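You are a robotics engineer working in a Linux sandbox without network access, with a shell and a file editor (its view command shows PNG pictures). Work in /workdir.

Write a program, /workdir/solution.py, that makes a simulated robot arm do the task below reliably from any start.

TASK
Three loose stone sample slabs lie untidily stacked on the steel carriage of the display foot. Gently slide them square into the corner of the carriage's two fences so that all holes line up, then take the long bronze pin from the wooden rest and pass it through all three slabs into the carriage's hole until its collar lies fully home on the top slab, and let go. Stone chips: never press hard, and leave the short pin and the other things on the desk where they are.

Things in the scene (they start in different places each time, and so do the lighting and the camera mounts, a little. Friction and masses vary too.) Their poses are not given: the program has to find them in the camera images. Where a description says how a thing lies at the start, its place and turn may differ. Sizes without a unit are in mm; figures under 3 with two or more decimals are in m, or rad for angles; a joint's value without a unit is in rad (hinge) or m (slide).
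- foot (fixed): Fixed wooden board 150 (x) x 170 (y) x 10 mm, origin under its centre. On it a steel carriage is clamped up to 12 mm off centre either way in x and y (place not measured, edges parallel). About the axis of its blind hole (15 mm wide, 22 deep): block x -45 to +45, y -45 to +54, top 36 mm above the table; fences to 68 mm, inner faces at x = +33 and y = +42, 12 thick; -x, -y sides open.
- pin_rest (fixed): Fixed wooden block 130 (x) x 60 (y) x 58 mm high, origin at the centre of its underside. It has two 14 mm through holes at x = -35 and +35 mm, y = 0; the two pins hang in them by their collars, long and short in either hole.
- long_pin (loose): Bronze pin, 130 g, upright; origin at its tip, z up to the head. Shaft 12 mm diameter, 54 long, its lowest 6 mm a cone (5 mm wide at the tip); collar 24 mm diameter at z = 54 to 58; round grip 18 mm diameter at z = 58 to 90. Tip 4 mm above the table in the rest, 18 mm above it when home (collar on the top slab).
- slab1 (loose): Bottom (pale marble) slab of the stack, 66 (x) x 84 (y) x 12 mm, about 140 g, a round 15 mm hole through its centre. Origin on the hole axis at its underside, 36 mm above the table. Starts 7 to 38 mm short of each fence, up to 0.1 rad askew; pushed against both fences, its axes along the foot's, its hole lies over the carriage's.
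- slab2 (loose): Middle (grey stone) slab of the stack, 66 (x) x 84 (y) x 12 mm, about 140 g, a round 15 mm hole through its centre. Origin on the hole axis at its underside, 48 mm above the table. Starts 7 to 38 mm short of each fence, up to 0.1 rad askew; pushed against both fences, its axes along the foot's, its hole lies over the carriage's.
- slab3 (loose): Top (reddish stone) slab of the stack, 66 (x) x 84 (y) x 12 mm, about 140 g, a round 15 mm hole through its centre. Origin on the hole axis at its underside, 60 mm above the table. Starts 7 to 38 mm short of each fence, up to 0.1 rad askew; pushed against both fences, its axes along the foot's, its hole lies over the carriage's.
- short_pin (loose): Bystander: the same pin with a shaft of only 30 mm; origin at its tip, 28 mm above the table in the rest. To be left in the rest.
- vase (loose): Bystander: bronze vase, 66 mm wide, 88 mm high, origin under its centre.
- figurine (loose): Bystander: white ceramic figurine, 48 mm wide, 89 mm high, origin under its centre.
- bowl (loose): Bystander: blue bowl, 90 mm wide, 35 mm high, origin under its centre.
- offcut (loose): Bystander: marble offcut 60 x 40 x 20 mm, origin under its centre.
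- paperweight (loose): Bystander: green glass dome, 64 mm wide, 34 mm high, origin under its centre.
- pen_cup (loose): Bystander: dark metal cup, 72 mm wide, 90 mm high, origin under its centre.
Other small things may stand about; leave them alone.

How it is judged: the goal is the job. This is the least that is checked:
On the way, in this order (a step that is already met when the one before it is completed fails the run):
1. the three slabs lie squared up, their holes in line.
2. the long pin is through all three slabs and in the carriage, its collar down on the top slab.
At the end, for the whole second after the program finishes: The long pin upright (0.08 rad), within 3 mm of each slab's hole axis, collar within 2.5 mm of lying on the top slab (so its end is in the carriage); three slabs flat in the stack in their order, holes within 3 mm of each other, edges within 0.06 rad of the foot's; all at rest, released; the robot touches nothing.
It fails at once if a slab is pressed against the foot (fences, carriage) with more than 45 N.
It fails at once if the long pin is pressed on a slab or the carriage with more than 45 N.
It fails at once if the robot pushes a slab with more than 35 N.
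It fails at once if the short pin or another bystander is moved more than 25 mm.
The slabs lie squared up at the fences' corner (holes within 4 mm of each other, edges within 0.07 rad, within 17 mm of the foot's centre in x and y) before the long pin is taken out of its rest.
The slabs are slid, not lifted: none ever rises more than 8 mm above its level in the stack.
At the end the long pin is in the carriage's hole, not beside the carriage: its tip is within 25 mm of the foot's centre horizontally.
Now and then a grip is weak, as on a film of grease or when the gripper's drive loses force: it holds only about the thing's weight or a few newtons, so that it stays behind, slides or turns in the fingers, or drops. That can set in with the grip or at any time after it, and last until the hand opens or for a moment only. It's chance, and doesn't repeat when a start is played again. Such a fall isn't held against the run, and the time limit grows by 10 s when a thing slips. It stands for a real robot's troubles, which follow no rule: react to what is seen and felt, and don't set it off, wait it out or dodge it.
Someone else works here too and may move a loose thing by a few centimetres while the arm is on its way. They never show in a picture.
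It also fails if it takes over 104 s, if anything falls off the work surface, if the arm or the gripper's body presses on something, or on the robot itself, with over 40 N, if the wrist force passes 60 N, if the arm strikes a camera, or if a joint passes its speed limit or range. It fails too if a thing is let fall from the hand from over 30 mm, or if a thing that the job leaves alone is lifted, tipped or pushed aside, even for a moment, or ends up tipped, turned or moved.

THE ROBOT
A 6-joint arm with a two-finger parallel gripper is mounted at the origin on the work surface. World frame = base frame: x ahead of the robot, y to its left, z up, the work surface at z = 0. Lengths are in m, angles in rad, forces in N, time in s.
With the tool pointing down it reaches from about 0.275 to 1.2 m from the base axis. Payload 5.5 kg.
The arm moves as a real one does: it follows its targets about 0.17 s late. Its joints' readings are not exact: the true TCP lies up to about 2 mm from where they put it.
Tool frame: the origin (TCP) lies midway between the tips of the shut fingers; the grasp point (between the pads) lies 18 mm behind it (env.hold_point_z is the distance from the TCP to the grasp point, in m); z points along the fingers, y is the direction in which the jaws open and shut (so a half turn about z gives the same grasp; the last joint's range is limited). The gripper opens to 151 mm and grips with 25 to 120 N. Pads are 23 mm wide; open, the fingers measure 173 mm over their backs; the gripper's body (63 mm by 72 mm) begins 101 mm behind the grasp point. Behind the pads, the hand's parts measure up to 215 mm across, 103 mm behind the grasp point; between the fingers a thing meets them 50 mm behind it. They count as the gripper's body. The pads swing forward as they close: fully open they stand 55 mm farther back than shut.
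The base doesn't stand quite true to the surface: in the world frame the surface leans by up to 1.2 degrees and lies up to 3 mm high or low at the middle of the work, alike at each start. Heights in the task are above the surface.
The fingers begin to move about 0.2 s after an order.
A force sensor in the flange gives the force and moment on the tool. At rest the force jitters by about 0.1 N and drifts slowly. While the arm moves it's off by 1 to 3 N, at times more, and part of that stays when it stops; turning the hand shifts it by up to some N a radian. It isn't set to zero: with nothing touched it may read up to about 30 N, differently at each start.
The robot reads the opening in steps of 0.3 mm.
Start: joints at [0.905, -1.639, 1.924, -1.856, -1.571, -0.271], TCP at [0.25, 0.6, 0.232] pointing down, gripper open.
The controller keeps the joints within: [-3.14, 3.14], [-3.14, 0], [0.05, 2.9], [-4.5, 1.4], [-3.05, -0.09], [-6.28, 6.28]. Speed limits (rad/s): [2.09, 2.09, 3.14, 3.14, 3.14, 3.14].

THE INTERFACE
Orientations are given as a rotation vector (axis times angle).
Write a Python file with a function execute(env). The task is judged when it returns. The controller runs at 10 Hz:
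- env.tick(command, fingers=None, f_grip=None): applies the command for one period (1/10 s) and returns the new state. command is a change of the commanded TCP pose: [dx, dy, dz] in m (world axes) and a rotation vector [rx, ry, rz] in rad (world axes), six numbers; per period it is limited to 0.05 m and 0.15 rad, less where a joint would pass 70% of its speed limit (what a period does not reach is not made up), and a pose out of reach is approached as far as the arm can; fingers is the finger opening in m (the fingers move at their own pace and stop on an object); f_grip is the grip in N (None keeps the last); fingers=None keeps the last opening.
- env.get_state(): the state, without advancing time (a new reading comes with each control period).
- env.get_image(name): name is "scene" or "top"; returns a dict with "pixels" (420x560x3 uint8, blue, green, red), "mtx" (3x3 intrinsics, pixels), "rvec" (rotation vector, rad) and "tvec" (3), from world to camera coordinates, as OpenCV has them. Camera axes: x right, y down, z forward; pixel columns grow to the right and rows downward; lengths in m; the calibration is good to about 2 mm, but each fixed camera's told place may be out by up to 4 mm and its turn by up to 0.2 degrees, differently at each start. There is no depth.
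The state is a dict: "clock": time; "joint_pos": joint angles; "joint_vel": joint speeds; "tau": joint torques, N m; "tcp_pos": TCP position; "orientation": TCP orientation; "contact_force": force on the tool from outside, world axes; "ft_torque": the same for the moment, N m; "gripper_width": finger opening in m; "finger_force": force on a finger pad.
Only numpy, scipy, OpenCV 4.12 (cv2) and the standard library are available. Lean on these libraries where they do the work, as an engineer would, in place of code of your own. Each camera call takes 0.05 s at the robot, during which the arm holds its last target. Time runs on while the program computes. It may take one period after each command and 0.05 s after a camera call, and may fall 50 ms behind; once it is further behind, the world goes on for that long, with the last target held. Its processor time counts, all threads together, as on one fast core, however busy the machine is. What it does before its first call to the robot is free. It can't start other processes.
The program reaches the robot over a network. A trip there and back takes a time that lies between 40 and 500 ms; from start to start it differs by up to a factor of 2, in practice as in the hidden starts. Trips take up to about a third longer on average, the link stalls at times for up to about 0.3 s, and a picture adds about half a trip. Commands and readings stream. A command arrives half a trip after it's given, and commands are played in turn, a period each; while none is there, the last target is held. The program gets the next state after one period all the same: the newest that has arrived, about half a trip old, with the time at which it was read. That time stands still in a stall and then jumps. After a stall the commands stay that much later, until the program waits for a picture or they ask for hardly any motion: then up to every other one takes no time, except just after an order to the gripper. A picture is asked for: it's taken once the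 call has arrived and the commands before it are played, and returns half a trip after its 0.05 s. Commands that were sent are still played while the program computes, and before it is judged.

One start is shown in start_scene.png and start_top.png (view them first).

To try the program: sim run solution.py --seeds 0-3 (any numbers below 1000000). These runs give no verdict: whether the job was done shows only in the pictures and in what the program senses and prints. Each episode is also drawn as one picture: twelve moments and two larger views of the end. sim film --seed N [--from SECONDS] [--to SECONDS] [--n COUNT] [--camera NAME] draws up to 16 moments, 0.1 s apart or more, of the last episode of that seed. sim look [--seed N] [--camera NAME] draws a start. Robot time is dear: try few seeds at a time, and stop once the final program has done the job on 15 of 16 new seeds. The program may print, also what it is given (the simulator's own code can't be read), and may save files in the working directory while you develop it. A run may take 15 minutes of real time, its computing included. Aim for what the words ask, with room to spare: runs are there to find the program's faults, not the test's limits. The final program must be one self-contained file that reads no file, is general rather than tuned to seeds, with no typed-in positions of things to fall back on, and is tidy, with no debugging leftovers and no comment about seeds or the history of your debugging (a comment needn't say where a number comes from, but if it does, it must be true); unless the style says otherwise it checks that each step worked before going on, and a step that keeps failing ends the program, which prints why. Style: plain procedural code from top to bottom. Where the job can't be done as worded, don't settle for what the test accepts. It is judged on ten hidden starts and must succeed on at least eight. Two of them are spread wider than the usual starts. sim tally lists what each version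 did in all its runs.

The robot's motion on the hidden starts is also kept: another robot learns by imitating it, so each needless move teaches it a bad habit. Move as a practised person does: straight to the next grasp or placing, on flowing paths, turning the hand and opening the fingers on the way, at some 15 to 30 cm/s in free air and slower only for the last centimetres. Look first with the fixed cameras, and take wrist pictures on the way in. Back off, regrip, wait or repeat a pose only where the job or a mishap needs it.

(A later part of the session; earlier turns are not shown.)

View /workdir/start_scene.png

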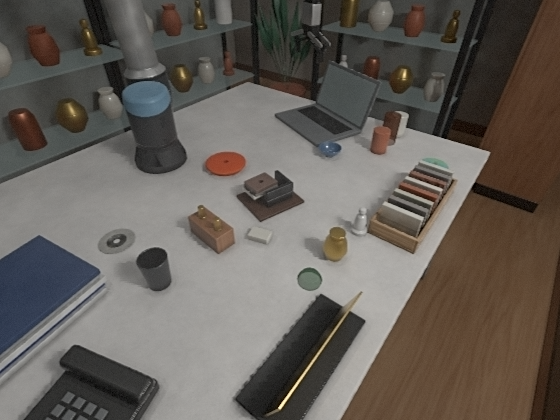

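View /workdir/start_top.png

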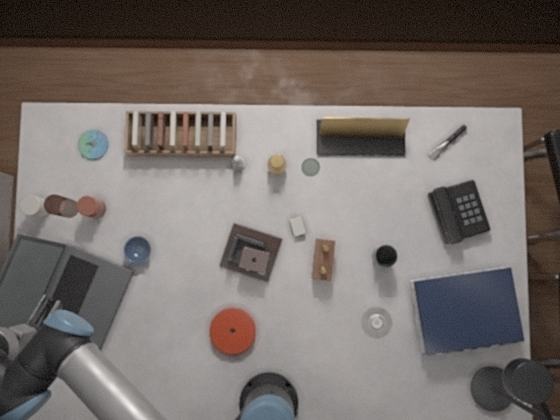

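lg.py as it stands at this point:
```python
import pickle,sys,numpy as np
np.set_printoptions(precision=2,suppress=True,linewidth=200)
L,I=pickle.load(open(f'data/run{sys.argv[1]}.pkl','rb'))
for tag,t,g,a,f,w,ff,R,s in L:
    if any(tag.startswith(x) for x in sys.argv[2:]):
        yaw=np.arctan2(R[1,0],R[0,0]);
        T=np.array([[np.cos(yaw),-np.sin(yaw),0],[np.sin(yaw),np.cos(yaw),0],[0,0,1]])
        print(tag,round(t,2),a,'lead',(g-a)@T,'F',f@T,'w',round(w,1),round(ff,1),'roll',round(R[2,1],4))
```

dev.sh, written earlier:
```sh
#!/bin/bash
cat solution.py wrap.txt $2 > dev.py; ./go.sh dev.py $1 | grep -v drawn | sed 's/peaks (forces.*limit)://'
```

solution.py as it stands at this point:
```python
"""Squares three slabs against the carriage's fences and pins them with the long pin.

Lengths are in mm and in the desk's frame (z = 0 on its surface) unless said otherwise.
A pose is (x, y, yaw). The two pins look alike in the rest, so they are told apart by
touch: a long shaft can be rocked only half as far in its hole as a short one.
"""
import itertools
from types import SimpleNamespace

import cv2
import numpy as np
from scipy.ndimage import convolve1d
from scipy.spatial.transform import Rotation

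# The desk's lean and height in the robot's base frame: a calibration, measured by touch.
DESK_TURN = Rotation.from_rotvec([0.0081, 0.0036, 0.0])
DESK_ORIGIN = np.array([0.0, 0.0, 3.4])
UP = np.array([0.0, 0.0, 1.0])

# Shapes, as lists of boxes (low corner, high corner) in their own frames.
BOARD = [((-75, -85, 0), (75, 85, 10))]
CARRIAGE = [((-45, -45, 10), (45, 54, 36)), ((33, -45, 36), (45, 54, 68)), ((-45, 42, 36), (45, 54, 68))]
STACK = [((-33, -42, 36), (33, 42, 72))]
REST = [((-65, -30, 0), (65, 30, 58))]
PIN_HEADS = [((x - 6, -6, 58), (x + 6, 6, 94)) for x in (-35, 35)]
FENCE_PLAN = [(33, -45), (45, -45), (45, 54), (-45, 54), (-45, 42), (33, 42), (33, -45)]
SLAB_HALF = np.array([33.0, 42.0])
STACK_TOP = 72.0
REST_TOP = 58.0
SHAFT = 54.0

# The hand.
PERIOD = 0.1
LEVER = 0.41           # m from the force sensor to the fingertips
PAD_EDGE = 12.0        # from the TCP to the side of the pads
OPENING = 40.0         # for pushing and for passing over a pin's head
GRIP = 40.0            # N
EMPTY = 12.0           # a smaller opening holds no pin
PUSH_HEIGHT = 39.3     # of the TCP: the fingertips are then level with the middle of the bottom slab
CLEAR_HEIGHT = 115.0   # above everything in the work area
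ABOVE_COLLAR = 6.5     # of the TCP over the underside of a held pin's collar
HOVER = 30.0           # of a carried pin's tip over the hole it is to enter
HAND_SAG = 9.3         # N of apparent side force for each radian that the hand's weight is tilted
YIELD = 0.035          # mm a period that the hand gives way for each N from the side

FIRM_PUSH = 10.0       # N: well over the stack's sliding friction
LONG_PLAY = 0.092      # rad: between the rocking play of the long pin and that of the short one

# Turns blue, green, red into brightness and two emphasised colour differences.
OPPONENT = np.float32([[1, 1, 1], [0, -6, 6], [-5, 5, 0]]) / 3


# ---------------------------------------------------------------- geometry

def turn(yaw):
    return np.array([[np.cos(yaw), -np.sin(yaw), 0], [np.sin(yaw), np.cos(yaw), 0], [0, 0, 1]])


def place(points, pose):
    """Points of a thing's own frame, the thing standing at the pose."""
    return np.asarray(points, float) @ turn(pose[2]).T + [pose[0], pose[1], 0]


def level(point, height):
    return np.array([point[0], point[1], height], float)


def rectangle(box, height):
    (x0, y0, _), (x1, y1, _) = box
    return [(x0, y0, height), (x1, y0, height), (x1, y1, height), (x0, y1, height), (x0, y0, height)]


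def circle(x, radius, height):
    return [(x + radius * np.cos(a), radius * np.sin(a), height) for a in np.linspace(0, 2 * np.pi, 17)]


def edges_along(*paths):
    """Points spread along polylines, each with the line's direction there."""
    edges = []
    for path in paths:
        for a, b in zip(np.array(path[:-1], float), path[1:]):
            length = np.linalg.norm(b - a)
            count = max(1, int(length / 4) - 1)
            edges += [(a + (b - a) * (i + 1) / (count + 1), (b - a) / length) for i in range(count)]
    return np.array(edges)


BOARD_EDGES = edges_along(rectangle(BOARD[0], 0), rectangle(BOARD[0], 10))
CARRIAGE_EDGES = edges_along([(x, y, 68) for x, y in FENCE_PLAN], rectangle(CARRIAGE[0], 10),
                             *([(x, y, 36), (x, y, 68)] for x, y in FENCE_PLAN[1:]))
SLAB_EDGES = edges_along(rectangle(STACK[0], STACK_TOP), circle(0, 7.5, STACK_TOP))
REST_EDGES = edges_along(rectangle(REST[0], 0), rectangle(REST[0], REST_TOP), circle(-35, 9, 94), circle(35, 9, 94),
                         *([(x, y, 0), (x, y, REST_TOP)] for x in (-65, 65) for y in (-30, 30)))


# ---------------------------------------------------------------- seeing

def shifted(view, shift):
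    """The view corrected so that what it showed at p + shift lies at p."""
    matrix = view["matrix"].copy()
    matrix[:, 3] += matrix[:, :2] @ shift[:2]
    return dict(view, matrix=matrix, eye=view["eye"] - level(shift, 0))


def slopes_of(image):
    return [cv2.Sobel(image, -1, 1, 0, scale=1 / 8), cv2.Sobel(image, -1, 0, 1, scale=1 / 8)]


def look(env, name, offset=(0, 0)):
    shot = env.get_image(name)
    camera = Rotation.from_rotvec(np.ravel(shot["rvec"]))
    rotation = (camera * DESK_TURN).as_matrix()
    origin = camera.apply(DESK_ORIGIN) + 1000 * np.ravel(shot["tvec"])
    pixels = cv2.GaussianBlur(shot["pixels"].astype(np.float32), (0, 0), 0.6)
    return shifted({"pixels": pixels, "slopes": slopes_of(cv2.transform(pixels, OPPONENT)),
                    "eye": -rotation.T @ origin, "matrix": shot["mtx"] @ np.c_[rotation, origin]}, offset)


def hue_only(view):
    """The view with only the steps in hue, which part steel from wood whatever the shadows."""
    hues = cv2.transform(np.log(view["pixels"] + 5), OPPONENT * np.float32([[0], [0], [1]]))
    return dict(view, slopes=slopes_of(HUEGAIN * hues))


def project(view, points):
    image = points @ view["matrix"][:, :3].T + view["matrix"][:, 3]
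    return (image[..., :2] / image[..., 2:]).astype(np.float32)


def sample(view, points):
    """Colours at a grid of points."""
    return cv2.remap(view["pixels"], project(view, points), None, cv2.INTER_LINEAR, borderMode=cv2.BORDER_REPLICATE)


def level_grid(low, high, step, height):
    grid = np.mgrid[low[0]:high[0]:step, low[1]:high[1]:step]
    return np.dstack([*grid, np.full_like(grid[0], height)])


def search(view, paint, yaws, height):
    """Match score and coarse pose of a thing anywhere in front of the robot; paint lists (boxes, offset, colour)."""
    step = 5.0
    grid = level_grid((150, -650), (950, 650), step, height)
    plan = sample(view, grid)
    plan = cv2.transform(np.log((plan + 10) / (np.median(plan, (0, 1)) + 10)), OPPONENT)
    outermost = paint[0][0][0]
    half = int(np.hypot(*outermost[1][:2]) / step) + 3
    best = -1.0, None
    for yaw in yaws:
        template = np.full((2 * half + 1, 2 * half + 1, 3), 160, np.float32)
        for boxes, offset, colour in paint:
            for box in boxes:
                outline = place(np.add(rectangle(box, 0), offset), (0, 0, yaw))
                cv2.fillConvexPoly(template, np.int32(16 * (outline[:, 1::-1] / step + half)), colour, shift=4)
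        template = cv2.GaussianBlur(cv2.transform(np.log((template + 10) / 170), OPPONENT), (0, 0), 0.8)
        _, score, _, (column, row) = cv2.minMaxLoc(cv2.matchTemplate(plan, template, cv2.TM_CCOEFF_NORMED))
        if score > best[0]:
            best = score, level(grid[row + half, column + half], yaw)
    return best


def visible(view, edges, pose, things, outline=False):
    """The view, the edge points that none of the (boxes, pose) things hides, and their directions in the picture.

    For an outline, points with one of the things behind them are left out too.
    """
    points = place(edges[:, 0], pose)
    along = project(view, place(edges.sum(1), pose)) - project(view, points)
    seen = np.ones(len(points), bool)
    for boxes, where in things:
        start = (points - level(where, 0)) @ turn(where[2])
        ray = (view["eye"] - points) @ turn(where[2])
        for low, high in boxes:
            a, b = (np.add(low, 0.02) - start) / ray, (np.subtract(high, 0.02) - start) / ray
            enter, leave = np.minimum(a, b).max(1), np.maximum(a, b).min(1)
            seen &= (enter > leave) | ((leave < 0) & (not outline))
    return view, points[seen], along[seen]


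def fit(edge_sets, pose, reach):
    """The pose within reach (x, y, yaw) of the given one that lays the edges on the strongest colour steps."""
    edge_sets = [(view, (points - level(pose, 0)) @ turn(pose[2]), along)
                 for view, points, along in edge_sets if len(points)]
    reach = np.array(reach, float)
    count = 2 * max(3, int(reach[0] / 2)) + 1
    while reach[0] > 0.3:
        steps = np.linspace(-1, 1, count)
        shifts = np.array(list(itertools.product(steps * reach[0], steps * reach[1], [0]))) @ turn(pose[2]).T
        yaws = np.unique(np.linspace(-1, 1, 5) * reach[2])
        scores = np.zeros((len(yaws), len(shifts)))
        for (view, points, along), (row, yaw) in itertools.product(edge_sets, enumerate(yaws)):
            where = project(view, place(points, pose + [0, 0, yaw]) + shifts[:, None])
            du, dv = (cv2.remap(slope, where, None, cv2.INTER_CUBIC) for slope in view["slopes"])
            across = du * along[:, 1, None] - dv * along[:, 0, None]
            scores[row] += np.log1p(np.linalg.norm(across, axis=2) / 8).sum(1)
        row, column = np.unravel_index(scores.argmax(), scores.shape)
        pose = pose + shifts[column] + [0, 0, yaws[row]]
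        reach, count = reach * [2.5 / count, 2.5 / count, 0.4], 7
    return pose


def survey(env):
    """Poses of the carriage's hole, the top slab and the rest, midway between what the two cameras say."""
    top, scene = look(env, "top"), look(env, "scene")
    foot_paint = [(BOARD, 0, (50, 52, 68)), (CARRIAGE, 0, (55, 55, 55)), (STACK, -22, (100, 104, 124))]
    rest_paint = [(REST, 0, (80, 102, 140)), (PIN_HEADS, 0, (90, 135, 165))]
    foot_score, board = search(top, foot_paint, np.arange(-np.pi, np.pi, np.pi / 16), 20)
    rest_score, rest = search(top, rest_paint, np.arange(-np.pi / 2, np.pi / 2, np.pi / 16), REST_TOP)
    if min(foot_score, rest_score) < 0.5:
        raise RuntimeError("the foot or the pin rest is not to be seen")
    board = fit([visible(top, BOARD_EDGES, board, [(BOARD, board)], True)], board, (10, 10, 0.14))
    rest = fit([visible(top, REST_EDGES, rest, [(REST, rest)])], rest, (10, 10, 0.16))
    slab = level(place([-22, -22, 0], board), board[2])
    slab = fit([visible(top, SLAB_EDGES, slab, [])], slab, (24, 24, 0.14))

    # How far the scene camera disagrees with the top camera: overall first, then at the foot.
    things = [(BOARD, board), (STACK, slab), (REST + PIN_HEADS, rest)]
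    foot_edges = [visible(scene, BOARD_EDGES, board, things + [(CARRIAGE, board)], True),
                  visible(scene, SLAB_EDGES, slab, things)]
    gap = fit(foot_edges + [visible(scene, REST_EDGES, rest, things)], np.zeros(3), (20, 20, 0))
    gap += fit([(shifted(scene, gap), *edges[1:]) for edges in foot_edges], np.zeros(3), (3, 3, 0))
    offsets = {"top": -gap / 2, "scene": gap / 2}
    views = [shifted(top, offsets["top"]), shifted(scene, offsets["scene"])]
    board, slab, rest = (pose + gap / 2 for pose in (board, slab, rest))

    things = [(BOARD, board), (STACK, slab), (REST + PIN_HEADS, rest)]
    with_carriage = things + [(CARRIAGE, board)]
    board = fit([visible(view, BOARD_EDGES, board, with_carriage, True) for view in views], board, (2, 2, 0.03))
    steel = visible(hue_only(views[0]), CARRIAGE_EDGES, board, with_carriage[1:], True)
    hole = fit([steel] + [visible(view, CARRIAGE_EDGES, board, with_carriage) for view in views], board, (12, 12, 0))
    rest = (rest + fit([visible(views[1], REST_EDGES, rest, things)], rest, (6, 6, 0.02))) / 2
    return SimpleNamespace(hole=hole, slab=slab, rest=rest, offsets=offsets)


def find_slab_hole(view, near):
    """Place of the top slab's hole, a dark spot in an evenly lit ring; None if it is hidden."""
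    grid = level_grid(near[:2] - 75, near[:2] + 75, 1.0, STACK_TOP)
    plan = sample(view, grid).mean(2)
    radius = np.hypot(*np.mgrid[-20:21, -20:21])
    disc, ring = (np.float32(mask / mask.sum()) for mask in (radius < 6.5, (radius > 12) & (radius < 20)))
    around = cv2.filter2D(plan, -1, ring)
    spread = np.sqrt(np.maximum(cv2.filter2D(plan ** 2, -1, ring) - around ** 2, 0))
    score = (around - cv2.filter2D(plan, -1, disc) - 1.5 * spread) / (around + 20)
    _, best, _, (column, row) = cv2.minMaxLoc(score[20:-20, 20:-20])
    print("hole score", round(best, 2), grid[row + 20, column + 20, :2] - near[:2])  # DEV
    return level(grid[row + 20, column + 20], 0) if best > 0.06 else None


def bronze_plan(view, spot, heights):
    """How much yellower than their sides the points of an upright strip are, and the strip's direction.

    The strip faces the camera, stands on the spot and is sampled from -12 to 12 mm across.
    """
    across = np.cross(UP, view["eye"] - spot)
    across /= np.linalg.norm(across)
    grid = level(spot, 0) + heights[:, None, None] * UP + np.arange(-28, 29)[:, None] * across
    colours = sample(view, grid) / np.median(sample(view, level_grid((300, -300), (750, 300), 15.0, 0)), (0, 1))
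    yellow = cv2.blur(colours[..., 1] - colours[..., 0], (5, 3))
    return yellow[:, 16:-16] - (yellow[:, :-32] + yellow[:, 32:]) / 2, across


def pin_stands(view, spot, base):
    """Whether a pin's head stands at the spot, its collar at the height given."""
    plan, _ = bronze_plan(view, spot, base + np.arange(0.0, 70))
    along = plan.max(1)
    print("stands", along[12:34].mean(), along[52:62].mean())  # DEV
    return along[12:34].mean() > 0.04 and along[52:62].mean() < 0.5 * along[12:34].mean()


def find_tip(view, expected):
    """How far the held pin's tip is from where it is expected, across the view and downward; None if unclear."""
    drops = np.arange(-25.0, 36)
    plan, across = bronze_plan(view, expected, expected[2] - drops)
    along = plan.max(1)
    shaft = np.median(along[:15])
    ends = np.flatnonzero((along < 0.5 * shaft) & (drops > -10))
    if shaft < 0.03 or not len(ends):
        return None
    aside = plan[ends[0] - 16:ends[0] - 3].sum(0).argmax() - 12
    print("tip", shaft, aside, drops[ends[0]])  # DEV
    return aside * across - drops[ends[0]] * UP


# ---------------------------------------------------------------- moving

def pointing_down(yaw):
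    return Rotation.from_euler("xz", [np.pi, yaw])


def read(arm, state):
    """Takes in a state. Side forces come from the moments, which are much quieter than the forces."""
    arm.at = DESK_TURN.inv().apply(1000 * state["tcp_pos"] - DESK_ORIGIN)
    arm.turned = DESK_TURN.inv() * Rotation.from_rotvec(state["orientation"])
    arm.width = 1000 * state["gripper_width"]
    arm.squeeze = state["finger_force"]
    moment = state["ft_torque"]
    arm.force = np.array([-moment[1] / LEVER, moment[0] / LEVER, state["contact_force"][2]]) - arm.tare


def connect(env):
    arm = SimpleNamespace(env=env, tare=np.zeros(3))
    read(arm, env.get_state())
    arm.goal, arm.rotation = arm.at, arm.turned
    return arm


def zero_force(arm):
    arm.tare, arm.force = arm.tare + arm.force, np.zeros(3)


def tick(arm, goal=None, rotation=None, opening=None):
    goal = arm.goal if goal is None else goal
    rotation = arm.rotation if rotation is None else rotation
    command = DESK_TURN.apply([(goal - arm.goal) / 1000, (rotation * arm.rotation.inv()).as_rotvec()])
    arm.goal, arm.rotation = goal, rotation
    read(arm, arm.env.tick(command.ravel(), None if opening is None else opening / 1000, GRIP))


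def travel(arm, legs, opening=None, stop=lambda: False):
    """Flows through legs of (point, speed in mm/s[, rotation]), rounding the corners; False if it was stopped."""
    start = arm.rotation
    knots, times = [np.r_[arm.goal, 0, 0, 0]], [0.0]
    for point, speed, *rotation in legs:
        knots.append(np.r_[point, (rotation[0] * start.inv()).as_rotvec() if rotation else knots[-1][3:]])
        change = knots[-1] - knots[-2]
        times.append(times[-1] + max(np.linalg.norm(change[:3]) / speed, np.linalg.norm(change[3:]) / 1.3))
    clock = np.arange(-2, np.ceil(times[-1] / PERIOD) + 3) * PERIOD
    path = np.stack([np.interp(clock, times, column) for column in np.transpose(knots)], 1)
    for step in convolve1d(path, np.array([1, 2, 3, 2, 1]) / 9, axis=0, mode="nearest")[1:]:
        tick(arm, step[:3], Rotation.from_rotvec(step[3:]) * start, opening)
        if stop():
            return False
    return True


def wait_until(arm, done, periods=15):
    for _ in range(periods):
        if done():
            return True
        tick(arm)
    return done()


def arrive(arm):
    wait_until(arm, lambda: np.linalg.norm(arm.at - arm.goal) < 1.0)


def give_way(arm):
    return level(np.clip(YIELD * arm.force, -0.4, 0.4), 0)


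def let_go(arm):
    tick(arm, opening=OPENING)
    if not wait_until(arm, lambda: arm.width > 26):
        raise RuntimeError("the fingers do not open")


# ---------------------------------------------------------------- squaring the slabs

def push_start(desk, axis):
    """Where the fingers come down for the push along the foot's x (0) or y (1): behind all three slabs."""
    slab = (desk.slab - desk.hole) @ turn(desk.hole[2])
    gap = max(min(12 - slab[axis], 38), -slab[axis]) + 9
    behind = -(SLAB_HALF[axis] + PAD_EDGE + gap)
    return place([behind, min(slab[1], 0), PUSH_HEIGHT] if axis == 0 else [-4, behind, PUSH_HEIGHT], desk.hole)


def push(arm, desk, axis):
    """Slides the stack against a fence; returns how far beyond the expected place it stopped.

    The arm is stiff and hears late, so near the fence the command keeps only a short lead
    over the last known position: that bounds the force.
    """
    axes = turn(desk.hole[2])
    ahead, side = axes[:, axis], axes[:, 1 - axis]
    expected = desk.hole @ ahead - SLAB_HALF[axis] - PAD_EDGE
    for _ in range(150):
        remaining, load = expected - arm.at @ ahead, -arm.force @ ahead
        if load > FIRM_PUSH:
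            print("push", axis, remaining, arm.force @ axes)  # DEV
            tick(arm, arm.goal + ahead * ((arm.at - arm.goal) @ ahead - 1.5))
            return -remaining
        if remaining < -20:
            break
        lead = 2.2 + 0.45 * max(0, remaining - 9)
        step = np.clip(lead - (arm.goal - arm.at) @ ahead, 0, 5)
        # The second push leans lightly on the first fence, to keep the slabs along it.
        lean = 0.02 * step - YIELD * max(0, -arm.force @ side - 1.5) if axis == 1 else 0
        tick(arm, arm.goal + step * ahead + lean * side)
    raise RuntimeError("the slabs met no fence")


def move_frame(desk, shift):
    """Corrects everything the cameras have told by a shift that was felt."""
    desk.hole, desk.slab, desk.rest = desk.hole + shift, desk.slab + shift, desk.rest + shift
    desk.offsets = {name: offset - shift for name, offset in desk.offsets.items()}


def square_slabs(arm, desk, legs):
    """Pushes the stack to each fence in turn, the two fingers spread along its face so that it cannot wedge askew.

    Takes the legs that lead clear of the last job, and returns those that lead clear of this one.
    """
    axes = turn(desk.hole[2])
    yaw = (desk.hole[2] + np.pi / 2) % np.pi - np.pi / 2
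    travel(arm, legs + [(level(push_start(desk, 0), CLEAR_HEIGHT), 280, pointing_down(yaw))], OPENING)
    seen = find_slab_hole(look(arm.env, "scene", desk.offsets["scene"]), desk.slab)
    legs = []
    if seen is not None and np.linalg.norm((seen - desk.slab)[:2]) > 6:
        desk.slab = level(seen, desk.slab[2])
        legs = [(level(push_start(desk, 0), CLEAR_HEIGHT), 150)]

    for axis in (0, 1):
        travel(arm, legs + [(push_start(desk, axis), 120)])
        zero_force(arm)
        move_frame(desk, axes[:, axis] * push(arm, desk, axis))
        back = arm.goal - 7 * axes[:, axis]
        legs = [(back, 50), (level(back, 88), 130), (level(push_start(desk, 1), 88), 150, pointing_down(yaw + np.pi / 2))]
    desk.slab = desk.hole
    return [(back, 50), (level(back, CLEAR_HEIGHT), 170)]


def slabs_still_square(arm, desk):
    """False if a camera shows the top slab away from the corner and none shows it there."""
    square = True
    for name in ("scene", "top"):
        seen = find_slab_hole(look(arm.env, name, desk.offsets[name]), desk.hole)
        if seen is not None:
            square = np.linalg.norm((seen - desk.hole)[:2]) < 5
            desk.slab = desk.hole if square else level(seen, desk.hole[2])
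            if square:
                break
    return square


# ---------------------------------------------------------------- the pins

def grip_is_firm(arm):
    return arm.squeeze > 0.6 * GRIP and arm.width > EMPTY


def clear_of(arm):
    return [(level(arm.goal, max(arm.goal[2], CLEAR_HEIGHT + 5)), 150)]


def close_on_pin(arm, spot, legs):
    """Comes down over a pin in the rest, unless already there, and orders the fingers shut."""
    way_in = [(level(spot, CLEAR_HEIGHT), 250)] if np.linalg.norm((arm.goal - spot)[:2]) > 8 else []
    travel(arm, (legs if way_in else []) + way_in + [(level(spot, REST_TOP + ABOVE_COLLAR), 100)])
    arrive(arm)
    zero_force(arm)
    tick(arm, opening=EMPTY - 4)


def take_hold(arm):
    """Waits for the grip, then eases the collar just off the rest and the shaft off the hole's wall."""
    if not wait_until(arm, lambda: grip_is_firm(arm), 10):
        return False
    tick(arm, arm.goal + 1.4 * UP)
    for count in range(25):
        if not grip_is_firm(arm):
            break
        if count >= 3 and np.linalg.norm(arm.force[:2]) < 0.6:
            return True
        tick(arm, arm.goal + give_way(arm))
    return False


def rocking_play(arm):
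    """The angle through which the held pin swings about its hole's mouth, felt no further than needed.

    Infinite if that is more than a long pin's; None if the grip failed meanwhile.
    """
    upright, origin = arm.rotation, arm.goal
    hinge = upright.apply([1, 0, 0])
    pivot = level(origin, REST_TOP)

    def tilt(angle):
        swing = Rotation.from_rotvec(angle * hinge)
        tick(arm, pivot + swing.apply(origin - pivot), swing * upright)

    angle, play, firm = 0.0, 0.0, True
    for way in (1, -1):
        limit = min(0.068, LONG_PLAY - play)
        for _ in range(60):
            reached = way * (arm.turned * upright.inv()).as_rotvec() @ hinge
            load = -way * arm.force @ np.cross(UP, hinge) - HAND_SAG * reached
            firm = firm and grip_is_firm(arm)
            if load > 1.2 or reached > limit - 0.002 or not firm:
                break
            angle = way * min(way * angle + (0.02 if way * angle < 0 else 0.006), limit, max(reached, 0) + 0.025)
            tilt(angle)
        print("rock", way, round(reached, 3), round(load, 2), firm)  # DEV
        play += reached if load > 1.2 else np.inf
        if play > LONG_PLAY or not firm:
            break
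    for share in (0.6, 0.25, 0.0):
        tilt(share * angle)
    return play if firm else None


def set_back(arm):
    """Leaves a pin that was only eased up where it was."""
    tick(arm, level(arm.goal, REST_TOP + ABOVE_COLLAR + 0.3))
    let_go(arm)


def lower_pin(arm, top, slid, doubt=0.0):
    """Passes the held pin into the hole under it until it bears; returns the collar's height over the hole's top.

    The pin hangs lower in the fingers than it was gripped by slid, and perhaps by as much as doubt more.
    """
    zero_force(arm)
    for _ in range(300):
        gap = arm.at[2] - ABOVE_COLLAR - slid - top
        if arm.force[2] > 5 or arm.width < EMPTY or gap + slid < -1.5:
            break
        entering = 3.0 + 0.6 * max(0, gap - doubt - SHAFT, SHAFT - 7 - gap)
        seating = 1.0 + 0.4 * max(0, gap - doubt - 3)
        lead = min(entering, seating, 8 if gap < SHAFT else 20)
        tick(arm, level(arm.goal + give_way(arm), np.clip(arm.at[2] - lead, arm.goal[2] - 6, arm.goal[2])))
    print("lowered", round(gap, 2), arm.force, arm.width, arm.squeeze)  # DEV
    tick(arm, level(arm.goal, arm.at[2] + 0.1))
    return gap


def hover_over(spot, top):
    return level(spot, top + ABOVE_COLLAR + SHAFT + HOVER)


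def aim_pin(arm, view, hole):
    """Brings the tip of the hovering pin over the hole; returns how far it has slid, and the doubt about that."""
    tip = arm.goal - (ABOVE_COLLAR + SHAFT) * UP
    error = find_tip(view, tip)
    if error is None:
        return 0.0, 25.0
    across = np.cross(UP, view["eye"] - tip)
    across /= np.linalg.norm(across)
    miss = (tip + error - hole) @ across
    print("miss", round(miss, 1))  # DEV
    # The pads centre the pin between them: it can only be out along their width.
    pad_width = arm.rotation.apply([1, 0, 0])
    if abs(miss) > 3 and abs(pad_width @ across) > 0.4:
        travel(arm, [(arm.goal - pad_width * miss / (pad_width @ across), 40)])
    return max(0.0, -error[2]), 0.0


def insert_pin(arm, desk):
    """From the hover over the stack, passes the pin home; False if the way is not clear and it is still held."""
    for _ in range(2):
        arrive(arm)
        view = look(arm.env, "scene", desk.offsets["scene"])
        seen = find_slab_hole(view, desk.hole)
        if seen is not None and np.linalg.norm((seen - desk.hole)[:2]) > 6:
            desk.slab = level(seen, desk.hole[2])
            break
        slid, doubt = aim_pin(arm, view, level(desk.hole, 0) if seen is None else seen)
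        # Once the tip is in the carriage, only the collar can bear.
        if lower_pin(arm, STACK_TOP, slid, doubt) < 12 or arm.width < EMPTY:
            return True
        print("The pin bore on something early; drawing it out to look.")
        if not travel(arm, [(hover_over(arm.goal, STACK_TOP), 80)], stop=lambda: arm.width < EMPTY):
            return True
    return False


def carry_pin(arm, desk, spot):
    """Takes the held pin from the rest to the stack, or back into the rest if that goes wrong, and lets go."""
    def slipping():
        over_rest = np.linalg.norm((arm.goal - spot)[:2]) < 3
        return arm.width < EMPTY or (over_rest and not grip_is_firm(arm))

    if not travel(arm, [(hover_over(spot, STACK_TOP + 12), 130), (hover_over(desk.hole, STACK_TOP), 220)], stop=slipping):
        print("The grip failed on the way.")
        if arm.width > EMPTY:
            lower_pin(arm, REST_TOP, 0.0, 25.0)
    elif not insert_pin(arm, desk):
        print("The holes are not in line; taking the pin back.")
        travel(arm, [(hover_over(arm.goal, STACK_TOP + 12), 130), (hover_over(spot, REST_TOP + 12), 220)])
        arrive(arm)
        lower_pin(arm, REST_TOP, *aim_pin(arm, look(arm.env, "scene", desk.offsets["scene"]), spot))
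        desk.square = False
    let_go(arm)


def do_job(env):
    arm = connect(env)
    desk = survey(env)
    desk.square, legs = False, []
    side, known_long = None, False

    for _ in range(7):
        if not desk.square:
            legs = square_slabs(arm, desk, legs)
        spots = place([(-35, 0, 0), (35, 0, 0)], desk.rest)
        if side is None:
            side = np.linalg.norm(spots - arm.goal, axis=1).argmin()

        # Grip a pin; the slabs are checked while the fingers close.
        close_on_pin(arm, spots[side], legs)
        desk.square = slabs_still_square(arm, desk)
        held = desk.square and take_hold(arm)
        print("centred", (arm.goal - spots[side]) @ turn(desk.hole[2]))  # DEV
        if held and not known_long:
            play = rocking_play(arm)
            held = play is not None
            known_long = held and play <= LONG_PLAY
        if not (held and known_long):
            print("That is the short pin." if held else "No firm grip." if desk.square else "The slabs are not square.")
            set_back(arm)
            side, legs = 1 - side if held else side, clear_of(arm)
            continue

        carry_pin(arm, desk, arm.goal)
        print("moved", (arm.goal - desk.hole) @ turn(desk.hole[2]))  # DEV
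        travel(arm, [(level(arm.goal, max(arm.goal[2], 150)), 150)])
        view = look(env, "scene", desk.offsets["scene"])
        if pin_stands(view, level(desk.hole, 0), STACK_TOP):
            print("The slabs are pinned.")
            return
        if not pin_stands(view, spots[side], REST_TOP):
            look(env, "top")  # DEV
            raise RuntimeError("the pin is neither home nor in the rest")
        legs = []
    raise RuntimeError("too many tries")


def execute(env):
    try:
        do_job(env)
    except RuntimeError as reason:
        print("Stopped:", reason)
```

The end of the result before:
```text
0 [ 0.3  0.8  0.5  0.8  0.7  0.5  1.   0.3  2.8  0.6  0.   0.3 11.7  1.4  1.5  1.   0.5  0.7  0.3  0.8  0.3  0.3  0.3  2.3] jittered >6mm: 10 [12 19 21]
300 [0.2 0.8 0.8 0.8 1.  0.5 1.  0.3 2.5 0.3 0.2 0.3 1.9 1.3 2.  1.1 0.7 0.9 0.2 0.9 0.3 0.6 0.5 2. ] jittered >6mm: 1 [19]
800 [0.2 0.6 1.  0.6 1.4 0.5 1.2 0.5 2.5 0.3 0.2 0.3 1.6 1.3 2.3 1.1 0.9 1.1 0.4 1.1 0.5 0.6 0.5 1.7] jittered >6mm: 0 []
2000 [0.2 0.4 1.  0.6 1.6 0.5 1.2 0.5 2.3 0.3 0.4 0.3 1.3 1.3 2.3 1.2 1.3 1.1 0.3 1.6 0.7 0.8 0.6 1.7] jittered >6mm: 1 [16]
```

```bash
cd /workdir; python3 - <<'E'
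s=open('solution.py').read()
s=s.replace('HUEGAIN * hues','800 * hues')
def sub(a,b,new):
    global s
    i=s.index(a);j=s.index(b,i);s=s[:i]+new+s[j:]
sub('def push(arm','def move_frame','''def push(arm, desk, axis):
    """Slides the stack against a fence; returns how far beyond the expected place it stopped.

    The arm is stiff and hears late, so near the fence the command keeps only a short lead
    over the last known position: that bounds the force. The hand gives way sideways and
    upward, since the pads' friction would otherwise lock the slabs askew.
    """
    axes = turn(desk.hole[2])
    ahead = axes[:, axis]
    expected = desk.hole @ ahead - SLAB_HALF[axis] - PAD_EDGE
    give, pressed = np.zeros(2), []
    yielding = np.array([axes[:, 1 - axis], UP])
    for _ in range(160):
        remaining, load = expected - arm.at @ ahead, -arm.force @ ahead
        pressed = pressed + [remaining] if load > 0.75 * FIRM_PUSH else []
        if len(pressed) > 6 and pressed[-5] - remaining < 0.15:
            print("push", axis, round(remaining, 1), arm.force @ axes, give, len(pressed))  # DEV
            tick(arm, arm.goal + ahead * ((arm.at - arm.goal) @ ahead - 1.5))
            return -remaining
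        if remaining < -28:
            break
        lead = 1.9 + 0.1 * max(0, load) + 0.45 * max(0, remaining - 8)
        step = np.clip(lead - (arm.goal - arm.at) @ ahead, 0, 5 if load < FIRM_PUSH else 0)
        given = np.clip(give + [0.025, 0.009] * (yielding @ arm.force), [-3, 0], [3, 1.2]) if load > 1 else give
        tick(arm, arm.goal + step * ahead + (given - give) @ yielding)
        give = given
    raise RuntimeError("the slabs did not come to rest against a fence")


''')
sub('def move_frame','# ---------------------------------------------------------------- the pins','''def correct_cameras(desk, shift):
    """Moves what is known by sight alone by a shift that was found by touch."""
    desk.rest, desk.camera_error = desk.rest + shift, desk.camera_error + shift
    desk.offsets = {name: offset - shift for name, offset in desk.offsets.items()}


def square_slabs(arm, desk, legs):
    """Pushes the stack to each fence in turn, the two fingers spread along its face to hold it square.

    Takes the legs that lead clear of the last job, and returns those that lead clear of this one.
    """
    axes = turn(desk.hole[2])
    yaw = (desk.hole[2] + np.pi / 2) % np.pi - np.pi / 2
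    travel(arm, legs + [(level(push_start(desk, 0), CLEAR_HEIGHT), 280, pointing_down(yaw))], OPENING)
    seen = find_slab_hole(look(arm.env, "scene", desk.offsets["scene"]), desk.slab)
    legs = []
    if seen is not None and np.linalg.norm((seen - desk.slab)[:2]) > 6:
        desk.slab = level(seen, desk.slab[2])
        legs = [(level(push_start(desk, 0), CLEAR_HEIGHT), 150)]

    for axis in (0, 1):
        travel(arm, legs + [(push_start(desk, axis), 120)])
        wait_until(arm, lambda: arm.at[2] < PUSH_HEIGHT + 4)
        zero_force(arm)
        shift = axes[:, axis] * push(arm, desk, axis)
        desk.hole, desk.slab = desk.hole + shift, desk.slab + shift
        correct_cameras(desk, shift)
        back = arm.goal - 7 * axes[:, axis]
        legs = [(back, 50), (level(back, 88), 130),
                (level(push_start(desk, 1), 88), 150, pointing_down(yaw + np.pi / 2))]
    desk.slab = desk.hole
    return [(back, 50), (level(back, CLEAR_HEIGHT), 170)]


def slabs_are_square(arm, desk):
    """Whether the top slab is seen where it was felt to stop, as nearly as the cameras can tell."""
    square = True
    for name in ("scene", "top"):
        seen = find_slab_hole(look(arm.env, name, desk.offsets[name]), desk.hole)
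        if seen is None:
            continue
        miss = level(desk.hole - seen, 0)
        if np.linalg.norm(miss) < 4:
            return True
        if np.linalg.norm(miss + desk.camera_error) < 9:
            # The slab's hole is a surer mark than the fences, which were then misjudged.
            correct_cameras(desk, miss)
            return True
        square, desk.slab = False, level(seen, desk.hole[2])
    return square


''')
s=s.replace('rest=rest, offsets=offsets)','rest=rest, offsets=offsets, camera_error=np.zeros(3))')
s=s.replace('FIRM_PUSH = 10.0 ','FIRM_PUSH = 9.0  ')
sub('def close_on_pin','def take_hold','''def pin_spots(desk):
    return place([(-35, 0, 0), (35, 0, 0)], desk.rest)


def grip_pin(arm, spot, legs):
    """Comes down over a pin in the rest, unless already there, and closes on it."""
    way_in = legs + [(level(spot, CLEAR_HEIGHT), 250)] if np.linalg.norm((arm.goal - spot)[:2]) > 5 else []
    travel(arm, way_in + [(level(spot, REST_TOP + ABOVE_COLLAR), 100)])
    arrive(arm)
    zero_force(arm)
    tick(arm, opening=EMPTY - 4)
    return wait_until(arm, lambda: grip_is_firm(arm), 14)


''')
s=s.replace('''def take_hold(arm):
    """Waits for the grip, then eases the collar just off the rest and the shaft off the hole's wall."""
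    if not wait_until(arm, lambda: grip_is_firm(arm), 10):
        return False
''','''def ease_pin(arm):
    """Eases the gripped pin's collar just off the rest and its shaft off the hole's wall."""
''')
sub('    for _ in range(300):','    print("lowered"','''    stuck = 0
    for _ in range(300):
        gap = arm.at[2] - ABOVE_COLLAR - slid - top
        bearing = arm.force[2] > 5
        stuck = stuck + 1 if bearing else 0
        if (bearing and gap < 3) or stuck > 12 or arm.width < EMPTY or gap + slid < -1.5:
            break
        entering = 3.0 + 0.6 * max(0, gap - doubt - SHAFT, SHAFT - 7 - gap)
        seating = 1.0 + 0.4 * max(0, gap - doubt - 3)
        lead = min(entering, seating, 6 if gap < SHAFT else 20)
        # When the cone catches on a rim, the hand stops and lets it slide in sideways.
        height = arm.at[2] - 0.5 if bearing else np.clip(arm.at[2] - lead, arm.goal[2] - 6, arm.goal[2])
        tick(arm, level(arm.goal + give_way(arm), height))
''')
sub('def insert_pin','def execute','''def insert_pin(arm, desk):
    """From the hover over the stack, passes the pin home; False if the way is not clear and it is still held."""
    for _ in range(2):
        arrive(arm)
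        view = look(arm.env, "scene", desk.offsets["scene"])
        seen = find_slab_hole(view, desk.hole)
        if seen is not None and np.linalg.norm((seen - desk.hole)[:2]) > 7:
            desk.slab = level(seen, desk.hole[2])
            break
        slid, doubt = aim_pin(arm, view, level(desk.hole, 0) if seen is None else seen)
        # Once the whole cone is in the carriage, only the collar can bear.
        if lower_pin(arm, STACK_TOP, slid, doubt) < 11 or arm.width < EMPTY:
            return True
        print("The pin bore on something early; drawing it out to look.")
        if not travel(arm, [(hover_over(arm.goal, STACK_TOP), 80)], stop=lambda: arm.width < EMPTY):
            return True
    return False


def return_pin(arm, spot):
    if lower_pin(arm, REST_TOP, 0.0, 25.0) > 30 and arm.width > EMPTY:
        raise RuntimeError("the pin does not go back into the rest")
    let_go(arm)


def carry_pin(arm, desk):
    """Takes the held pin to the stack, or back into the rest if that goes wrong, and lets go.

    False if the slabs turned out not to be square.
    """
    spot = arm.goal

    def slipping():
        over_rest = np.linalg.norm((arm.goal - spot)[:2]) < 2
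        return arm.width < EMPTY or (over_rest and not grip_is_firm(arm))

    way = [(hover_over(spot, STACK_TOP + 12), 130), (hover_over(desk.hole, STACK_TOP), 220)]
    if not travel(arm, way, stop=slipping):
        print("The grip failed on the way.")
        return_pin(arm, spot)
        return True
    if insert_pin(arm, desk):
        let_go(arm)
        return True
    print("The holes are not in line; taking the pin back.")
    travel(arm, [(hover_over(spot, STACK_TOP), 220)])
    arrive(arm)
    return_pin(arm, spot)
    return False


def do_job(env):
    arm = connect(env)
    desk = survey(env)
    square, known_long, side, legs = False, False, None, []

    for _ in range(7):
        if not square:
            legs = square_slabs(arm, desk, legs)
            if side is None:
                side = np.linalg.norm(pin_spots(desk) - arm.goal, axis=1).argmin()
            travel(arm, legs + [(level(pin_spots(desk)[side], CLEAR_HEIGHT), 250)])
            square, legs = slabs_are_square(arm, desk), []
            if not square:
                print("The slabs are not square.")
                continue

        held = grip_pin(arm, pin_spots(desk)[side], legs) and ease_pin(arm)
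        print("centred", (arm.goal - pin_spots(desk)[side]) @ turn(desk.hole[2]))  # DEV
        if held and not known_long:
            play = rocking_play(arm)
            held = play is not None
            known_long = held and play <= LONG_PLAY
        if not (held and known_long):
            print("That is the short pin." if held else "No firm grip.")
            set_back(arm)
            side, legs = 1 - side if held else side, clear_of(arm)
            continue

        square, legs = carry_pin(arm, desk), []
        print("moved", (arm.goal - desk.hole) @ turn(desk.hole[2]))  # DEV
        travel(arm, [(level(arm.goal, max(arm.goal[2], 150)), 150)])
        view = look(env, "scene", desk.offsets["scene"])
        if pin_stands(view, level(desk.hole, 0), STACK_TOP):
            print("The slabs are pinned.")
            return
        if not pin_stands(view, pin_spots(desk)[side], REST_TOP):
            look(env, "top")  # DEV
            raise RuntimeError("the pin is neither home nor in the rest")
    raise RuntimeError("too many tries")


''')
s=s.replace('def return_pin(arm, spot):','def return_pin(arm):').replace('return_pin(arm, spot)','return_pin(arm)')
open('solution.py','w').write(s)
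E
./dev.sh 8,10,12,13 2>&1 || true
```

```text
seed 8: ran (44.21 s, 0.42 s of it while the program computed)
   {'wrist_N': 21.25, 'joint_speed': 0.41}
  printed:
    hole score 0.25 [ 1. -2.]
    push 0 5.3 [-14.28  -0.62   5.92] [-0.13  0.92] 8
    push 1 -1.5 [ -3.88 -11.94   0.12] [-1.34  0.05] 10
    hole score 0.37 [-2. -3.]
    centred [ 0.36  0.01 65.9 ]
    rock 1 0.02 1.22 True
    rock -1 0.066 -0.1 True
    That is the short pin.
    centred [ 0.42  0.01 65.9 ]
    rock 1 0.014 1.68 True
    rock -1 0.056 1.3 True
    hole score 0.34 [-2. -3.]
    tip 0.1392799 -2 -2.0
    miss 1.5
    lowered 4.13 [-0.07  0.01  7.04] 15.456 41.0486297125135
    moved [ 0.74 -0.99 82.41]
    stands 0.11852326 0.0061802105
    The slabs are pinned.
seed 10: ran (42.02 s, 0.42 s of it while the program computed)
   {'wrist_N': 24.87, 'joint_speed': 0.43}
  printed:
    hole score 0.45 [ 0. -1.]
    push 0 -0.6 [-16.04  -0.39   9.24] [-0.16  1.2 ] 7
    push 1 2.7 [ -0.9  -15.31   0.64] [-0.54  0.17] 9
    hole score 0.4 [-1. -1.]
    centred [-0.31 -0.05 65.9 ]
    rock 1 0.067 -0.04 True
    That is the short pin.
    centred [-0.16 -0.03 65.9 ]
    rock 1 0.05 1.67 True
    rock -1 0.019 2.19 True
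    hole score 0.48 [-1. -1.]
    tip 0.12445447 1 0.0
    miss 2.4
    lowered 0.34 [-1.71  0.92  6.68] 15.456 40.671700633431556
    moved [ 0.03 -0.05 79.25]
    stands 0.20328932 0.027550897
    The slabs are pinned.
seed 12: ran (37.38 s, 0.41 s of it while the program computed)
   {'wrist_N': 29.3, 'joint_speed': 0.46}
  printed:
    hole score 0.14 [ 1. -2.]
    push 0 2.6 [-21.09  -1.41  15.99] [-0.36  1.2 ] 9
    push 1 -2.0 [  0.35 -19.76   4.41] [-0.58  1.03] 11
    hole score 0.16 [ 0. -1.]
    centred [-0.2   0.07 65.9 ]
    rock 1 0.03 1.42 True
    rock -1 0.036 1.85 True
    hole score 0.15 [ 0. -1.]
    tip 0.12796389 0 1.0
    miss 0.5
    lowered -0.93 [-3.11 -0.47  8.69] 15.456 41.341448044049685
    moved [-0.55  1.24 78.89]
    stands 0.096835025 0.014155911
    The slabs are pinned.
seed 13: ran (35.88 s, 0.42 s of it while the program computed)
   {'wrist_N': 26.64, 'joint_speed': 0.47}
  printed:
    hole score 0.29 [1. 0.]
    push 0 0.8 [-14.3    2.12   5.23] [-0.19  1.2 ] 9
    push 1 0.2 [  0.29 -19.02   6.94] [-0.44  1.14] 8
    hole score 0.29 [-2.  0.]
    centred [-0.05  0.02 65.9 ]
    rock 1 0.038 1.41 True
    rock -1 0.029 2.15 True
    hole score 0.27 [-2.  0.]
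    tip 0.11794671 0 1.0
    miss 1.6
    lowered -0.7 [-2.12 -0.71  7.82] 15.456 40.77920052550517
    moved [ 0.03 -0.2  79.07]
    stands 0.11348191 0.007697802
    The slabs are pinned.
4 run
```

```bash
cd /workdir; python3 lg.py 8 push | cut -d' ' -f2- | awk '($1>7 && $1<10)||$1>14'; echo; python3 lg.py 12 push | cut -d' ' -f2- | awk '$1<10' | tail -22; python3 lg.py 8 lower | cut -d' ' -f2- | awk 'NR%2==0' | tail -32
```

```text
7.01 [ 557.12 -219.81   39.41] lead [3.09 0.19 0.09] F [-4.88 -0.39  2.82] w 40.0 2.6 roll 0.0003
7.11 [ 558.2  -219.41   39.4 ] lead [2.62 0.14 0.12] F [-4.6  -0.49  2.38] w 40.0 2.4 roll 0.0003
7.21 [ 559.05 -219.1    39.43] lead [2.32 0.1  0.11] F [-4.39 -0.5   1.94] w 40.0 2.3 roll 0.0002
7.31 [ 559.81 -218.84   39.46] lead [1.99 0.08 0.1 ] F [-4.18 -0.51  1.42] w 40.0 2.2 roll 0.0002
7.41 [ 560.46 -218.63   39.46] lead [1.74 0.07 0.12] F [-4.09 -0.66  1.55] w 40.0 2.1 roll 0.0002
7.51 [ 561.   -218.48   39.48] lead [1.75 0.08 0.11] F [-3.82 -0.7   1.55] w 40.0 2.0 roll 0.0002
7.61 [ 561.41 -218.38   39.51] lead [1.86 0.11 0.1 ] F [-6.19 -0.71  3.58] w 40.0 3.2 roll 0.0002
7.71 [ 561.73 -218.38   39.52] lead [2.22 0.19 0.11] F [-9.33 -0.37  6.15] w 40.0 4.9 roll 0.0004
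7.81 [ 562.05 -218.31   39.55] lead [1.9  0.22 0.14] F [-12.44  -0.14   8.32] w 40.0 6.5 roll 0.0004
7.91 [ 562.33 -218.31   39.53] lead [1.63 0.3  0.23] F [-15.33   0.02  10.19] w 40.0 8.1 roll 0.0005
8.01 [ 562.55 -218.26   39.61] lead [1.41 0.32 0.24] F [-16.9    0.31  11.57] w 40.0 8.9 roll 0.0006
8.11 [ 562.59 -218.23   39.66] lead [1.36 0.32 0.31] F [-17.18   0.2   11.24] w 40.0 9.0 roll 0.0006
8.21 [ 562.61 -218.2    39.69] lead [1.32 0.3  0.38] F [-16.29  -0.22   9.63] w 40.0 8.5 roll 0.0005
8.31 [ 562.6  -218.12   39.72] lead [1.31 0.22 0.43] F [-15.74  -0.59   8.12] w 40.0 8.2 roll 0.0004
8.41 [ 562.64 -218.09   39.79] lead [1.27 0.18 0.43] F [-14.28  -0.63   5.92] w 40.0 7.4 roll 0.0003
8.51 [ 562.66 -218.     39.78] lead [-1.55  0.11  0.44] F [-13.87  -1.2    5.21] w 40.0 7.1 roll 0.0001
14.01 [ 612.63 -239.55   39.55] lead [ 1.8   0.07 -0.19] F [-3.09  0.83 -0.16] w 40.0 1.6 roll 0.0001
14.11 [ 612.4  -239.08   39.49] lead [ 1.69  0.02 -0.13] F [-3.    0.79  0.06] w 40.0 1.6 roll -0.0
14.21 [ 612.24 -238.6    39.5 ] lead [ 1.7   0.04 -0.14] F [-2.9   0.67 -0.07] w 40.0 1.5 roll 0.0
14.31 [ 612.13 -238.16   39.53] lead [ 1.74  0.09 -0.17] F [-2.85  0.58 -0.11] w 40.0 1.5 roll 0.0001
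14.41 [ 611.91 -237.7    39.46] lead [ 1.67  0.04 -0.1 ] F [-2.8   0.54 -0.31] w 40.0 1.5 roll 0.0
14.51 [ 611.75 -237.3    39.49] lead [ 1.75  0.03 -0.14] F [-2.78  0.49 -0.08] w 40.0 1.5 roll 0.0001
14.61 [ 611.67 -237.     39.59] lead [ 1.87  0.06 -0.24] F [-4.48  0.66 -0.1 ] w 40.0 2.4 roll 0.0001
14.71 [ 611.59 -236.75   39.71] lead [ 2.09  0.08 -0.36] F [-5.87  0.93 -0.2 ] w 40.0 3.1 roll 0.0001
14.81 [ 611.43 -236.46   39.72] lead [ 2.17  0.04 -0.37] F [-7.07  1.52 -0.48] w 40.0 3.7 roll 0.0001
14.91 [ 611.32 -236.19   39.83] lead [ 2.31  0.07 -0.48] F [-8.32  2.17 -0.77] w 40.0 4.4 roll 0.0001
15.01 [ 611.21 -235.99   39.92] lead [ 2.51  0.08 -0.58] F [-9.47  2.83 -0.09] w 40.0 5.0 roll 0.0
15.11 [ 611.04 -235.72   39.96] lead [ 2.2   0.08 -0.62] F [-10.67   3.46  -0.13] w 40.0 5.6 roll -0.0
15.21 [ 610.9  -235.58   40.04] lead [ 2.02  0.07 -0.7 ] F [-11.67   3.9    0.31] w 40.0 6.1 roll -0.0001
15.31 [ 610.84 -235.44   40.08] lead [ 1.87  0.16 -0.73] F [-12.05   4.02   0.34] w 40.0 6.3 roll -0.0
15.41 [ 610.72 -235.43   40.06] lead [ 1.83  0.15 -0.71] F [-12.1    4.    -0.01] w 40.0 6.3 roll -0.0
15.51 [ 610.6  -235.44   40.05] lead [ 1.79  0.13 -0.7 ] F [-12.11   3.99   0.47] w 40.0 6.3 roll -0.0001
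15.61 [ 610.54 -235.44   40.1 ] lead [ 1.77  0.17 -0.75] F [-12.11   3.96   0.01] w 40.0 6.3 roll -0.0001
15.71 [ 610.43 -235.45   40.07] lead [ 1.75  0.17 -0.72] F [-11.94   3.87   0.12] w 40.0 6.2 roll -0.0
15.81 [ 610.33 -235.41   40.03] lead [-1.57  0.08 -0.68] F [-11.75   3.69  -0.04] w 40.0 6.1 roll -0.0001

6.72 [479.09 188.71  39.52] lead [1.87 0.06 0.37] F [-3.98  0.49  1.17] w 40.0 2.0 roll 0.0001
6.83 [479.48 188.6   39.52] lead [1.89 0.09 0.39] F [-3.99  0.51  1.2 ] w 40.0 2.0 roll 0.0001
6.92 [479.83 188.57  39.53] lead [1.96 0.05 0.38] F [-6.65  0.16  3.97] w 40.0 3.5 roll 0.0001
7.03 [480.06 188.53  39.5 ] lead [2.33 0.05 0.45] F [-10.11  -0.46   8.06] w 40.0 5.4 roll 0.0001
7.12 [480.2  188.48  39.41] lead [2.18 0.06 0.61] F [-13.37  -0.99  11.74] w 40.0 7.2 roll 0.0002
7.22 [480.62 188.39  39.46] lead [1.75 0.02 0.66] F [-10.27  -0.38   8.  ] w 40.0 5.4 roll 0.0002
7.33 [481.21 188.23  39.54] lead [1.14 0.03 0.66] F [-9.36 -0.25  6.42] w 40.0 5.0 roll 0.0001
7.42 [481.18 188.22  39.49] lead [1.16 0.05 0.77] F [-9.81 -0.18  6.68] w 40.0 5.3 roll 0.0002
7.53 [481.3  188.23  39.62] lead [1.06 0.   0.7 ] F [-5.21  0.1   1.1 ] w 40.0 2.7 roll 0.0001
7.62 [481.57 188.11  39.74] lead [2.13 0.07 0.58] F [-4.01  0.4  -0.96] w 40.0 2.0 roll 0.0002
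7.72 [481.59 188.09  39.75] lead [2.27 0.09 0.57] F [-3.91  0.51 -1.26] w 40.0 1.9 roll 0.0002
7.83 [482.02 187.99  39.78] lead [1.85 0.1  0.53] F [-4.25  0.29 -1.04] w 40.0 2.2 roll 0.0002
7.92 [482.34 187.92  39.76] lead [2.   0.11 0.54] F [-8.87 -0.18  4.36] w 40.0 4.7 roll 0.0002
8.03 [482.46 187.87  39.72] lead [2.66 0.13 0.62] F [-11.36  -0.76   7.02] w 40.0 6.1 roll 0.0003
8.12 [482.62 187.84  39.68] lead [2.5  0.1  0.72] F [-14.22  -1.43  10.12] w 40.0 7.6 roll 0.0003
8.22 [482.79 187.73  39.59] lead [2.31 0.13 0.9 ] F [-18.74  -2.36  14.98] w 40.0 10.1 roll 0.0005
8.32 [482.91 187.69  39.57] lead [2.18 0.09 0.93] F [-21.49  -2.82  17.86] w 40.0 11.6 roll 0.0005
8.43 [482.97 187.69  39.6 ] lead [2.13 0.01 0.9 ] F [-22.    -2.7   18.02] w 40.0 11.9 roll 0.0005
8.53 [482.97 187.62  39.59] lead [ 2.11 -0.    0.91] F [-21.31  -2.35  16.71] w 40.0 11.5 roll 0.0005
8.62 [483.01 187.63  39.64] lead [ 2.07 -0.07  0.86] F [-21.22  -1.88  16.41] w 40.0 11.4 roll 0.0004
8.72 [483.01 187.6   39.64] lead [ 2.06 -0.09  0.86] F [-21.09  -1.4   15.99] w 40.0 11.4 roll 0.0003
8.82 [483.01 187.54  39.63] lead [-1.51 -0.03  0.87] F [-20.72  -0.99  15.58] w 40.0 11.2 roll 0.0003
35.14 [ 598.25 -182.88  124.99] lead [ 0.08 -0.   -2.2 ] F [-1.76  0.27  1.47] w 15.5 40.4 roll 0.0
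35.34 [ 598.32 -182.97  123.47] lead [ 0.07  0.06 -2.83] F [-1.7   0.26  1.77] w 15.5 40.4 roll 0.0001
35.54 [ 598.31 -183.08  121.41] lead [ 0.05  0.02 -3.74] F [-1.63  0.23  1.97] w 15.5 40.4 roll 0.0001
35.74 [ 598.28 -183.2   118.74] lead [ 0.04 -0.02 -4.52] F [-1.46  0.17  1.37] w 15.5 40.4 roll -0.0
35.94 [ 598.38 -183.3   115.52] lead [ 0.07  0.05 -4.38] F [-1.32  0.12  1.01] w 15.5 40.4 roll 0.0001
36.14 [ 598.36 -183.4   112.34] lead [ 0.07  0.01 -4.44] F [-1.17  0.04  0.9 ] w 15.5 40.4 roll 0.0001
36.34 [ 598.34 -183.44  109.09] lead [ 0.02 -0.02 -4.37] F [-1.06  0.05  1.14] w 15.5 40.3 roll 0.0
36.54 [ 598.36 -183.49  105.84] lead [ 0.   -0.01 -4.34] F [-0.88  0.02  0.49] w 15.5 40.3 roll -0.0
36.74 [ 598.35 -183.55  102.63] lead [-0.   -0.04 -4.36] F [-0.79  0.02  1.24] w 15.5 40.3 roll -0.0
36.94 [ 598.39 -183.6    99.39] lead [ 0.   -0.01 -4.42] F [-0.71  0.03  1.78] w 15.5 40.3 roll 0.0
37.14 [ 598.37 -183.63   96.11] lead [-0.02 -0.04 -4.36] F [-0.58  0.02  0.98] w 15.5 40.3 roll -0.0001
37.34 [ 598.39 -183.64   92.85] lead [-0.05 -0.03 -4.39] F [-0.44 -0.07  0.4 ] w 15.5 40.3 roll -0.0
37.54 [ 598.93 -183.89   90.11] lead [ 0.35  0.37 -3.66] F [ 0.32 -1.96  5.32] w 15.5 40.9 roll 0.0009
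37.74 [ 599.21 -184.04   88.34] lead [0.61 0.48 0.14] F [ 0.79 -1.59  9.81] w 15.5 41.5 roll 0.0012
37.94 [ 598.93 -183.64   88.6 ] lead [ 0.15  0.15 -3.8 ] F [-0.81 -3.58  0.54] w 15.5 40.2 roll 0.0008
38.14 [ 599.37 -183.89   87.12] lead [0.52 0.32 0.71] F [ 0.83 -0.71 10.49] w 15.5 41.6 roll 0.0011
38.34 [ 599.19 -183.63   86.71] lead [ 0.27  0.19 -0.75] F [-0.79 -2.91 -1.18] w 15.5 40.0 roll 0.0006
38.54 [ 599.35 -183.72   86.44] lead [ 0.34  0.11 -2.81] F [ 0.1  -0.73  8.77] w 15.5 41.4 roll 0.0007
38.74 [ 599.63 -183.82   85.01] lead [0.55 0.32 0.09] F [0.7  0.26 9.26] w 15.5 41.5 roll 0.0009
38.94 [ 599.42 -183.53   85.22] lead [ 0.21  0.16 -2.5 ] F [-0.88 -1.78  1.76] w 15.5 40.3 roll 0.0005
39.14 [ 599.72 -183.79   84.38] lead [0.53 0.3  0.13] F [ 0.7   0.68 10.27] w 15.5 41.5 roll 0.0008
39.34 [ 599.56 -183.62   84.08] lead [ 0.36  0.26 -0.68] F [-0.38 -0.93  2.78] w 15.5 40.7 roll 0.0005
39.54 [ 599.66 -183.65   83.93] lead [ 0.39  0.27 -1.9 ] F [0.18 0.19 8.6 ] w 15.5 41.2 roll 0.0007
39.74 [ 599.77 -183.74   83.11] lead [ 0.54  0.38 -0.2 ] F [0.69 0.81 9.54] w 15.5 41.5 roll 0.0008
39.94 [ 599.6  -183.56   83.22] lead [ 0.33  0.29 -1.67] F [-0.34 -0.71  4.68] w 15.5 40.9 roll 0.0006
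40.14 [ 599.8  -183.76   82.83] lead [ 0.58  0.39 -0.24] F [ 0.72  0.89 10.15] w 15.5 41.6 roll 0.0009
40.34 [ 599.65 -183.67   82.6 ] lead [ 0.5   0.34 -0.54] F [ 0.03 -0.22  5.67] w 15.5 41.2 roll 0.0006
40.54 [ 599.62 -183.6    82.61] lead [ 0.42  0.31 -0.46] F [-0.14 -0.37  6.27] w 15.5 41.0 roll 0.0007
40.74 [ 599.63 -183.59   82.61] lead [ 0.4   0.3  -0.47] F [-0.08 -0.23  6.46] w 15.5 41.0 roll 0.0007
40.94 [ 599.67 -183.63   82.61] lead [ 0.45  0.32 -0.49] F [ 0.02 -0.07  6.99] w 15.5 41.0 roll 0.0007
41.14 [ 599.65 -183.62   82.6 ] lead [ 0.43  0.29 -0.48] F [0.05 0.04 7.05] w 15.5 41.0 roll 0.0007
41.34 [ 599.73 -183.68   82.65] lead [0.52 0.36 0.08] F [0.04 0.05 6.92] w 15.5 41.0 roll 0.0007
```

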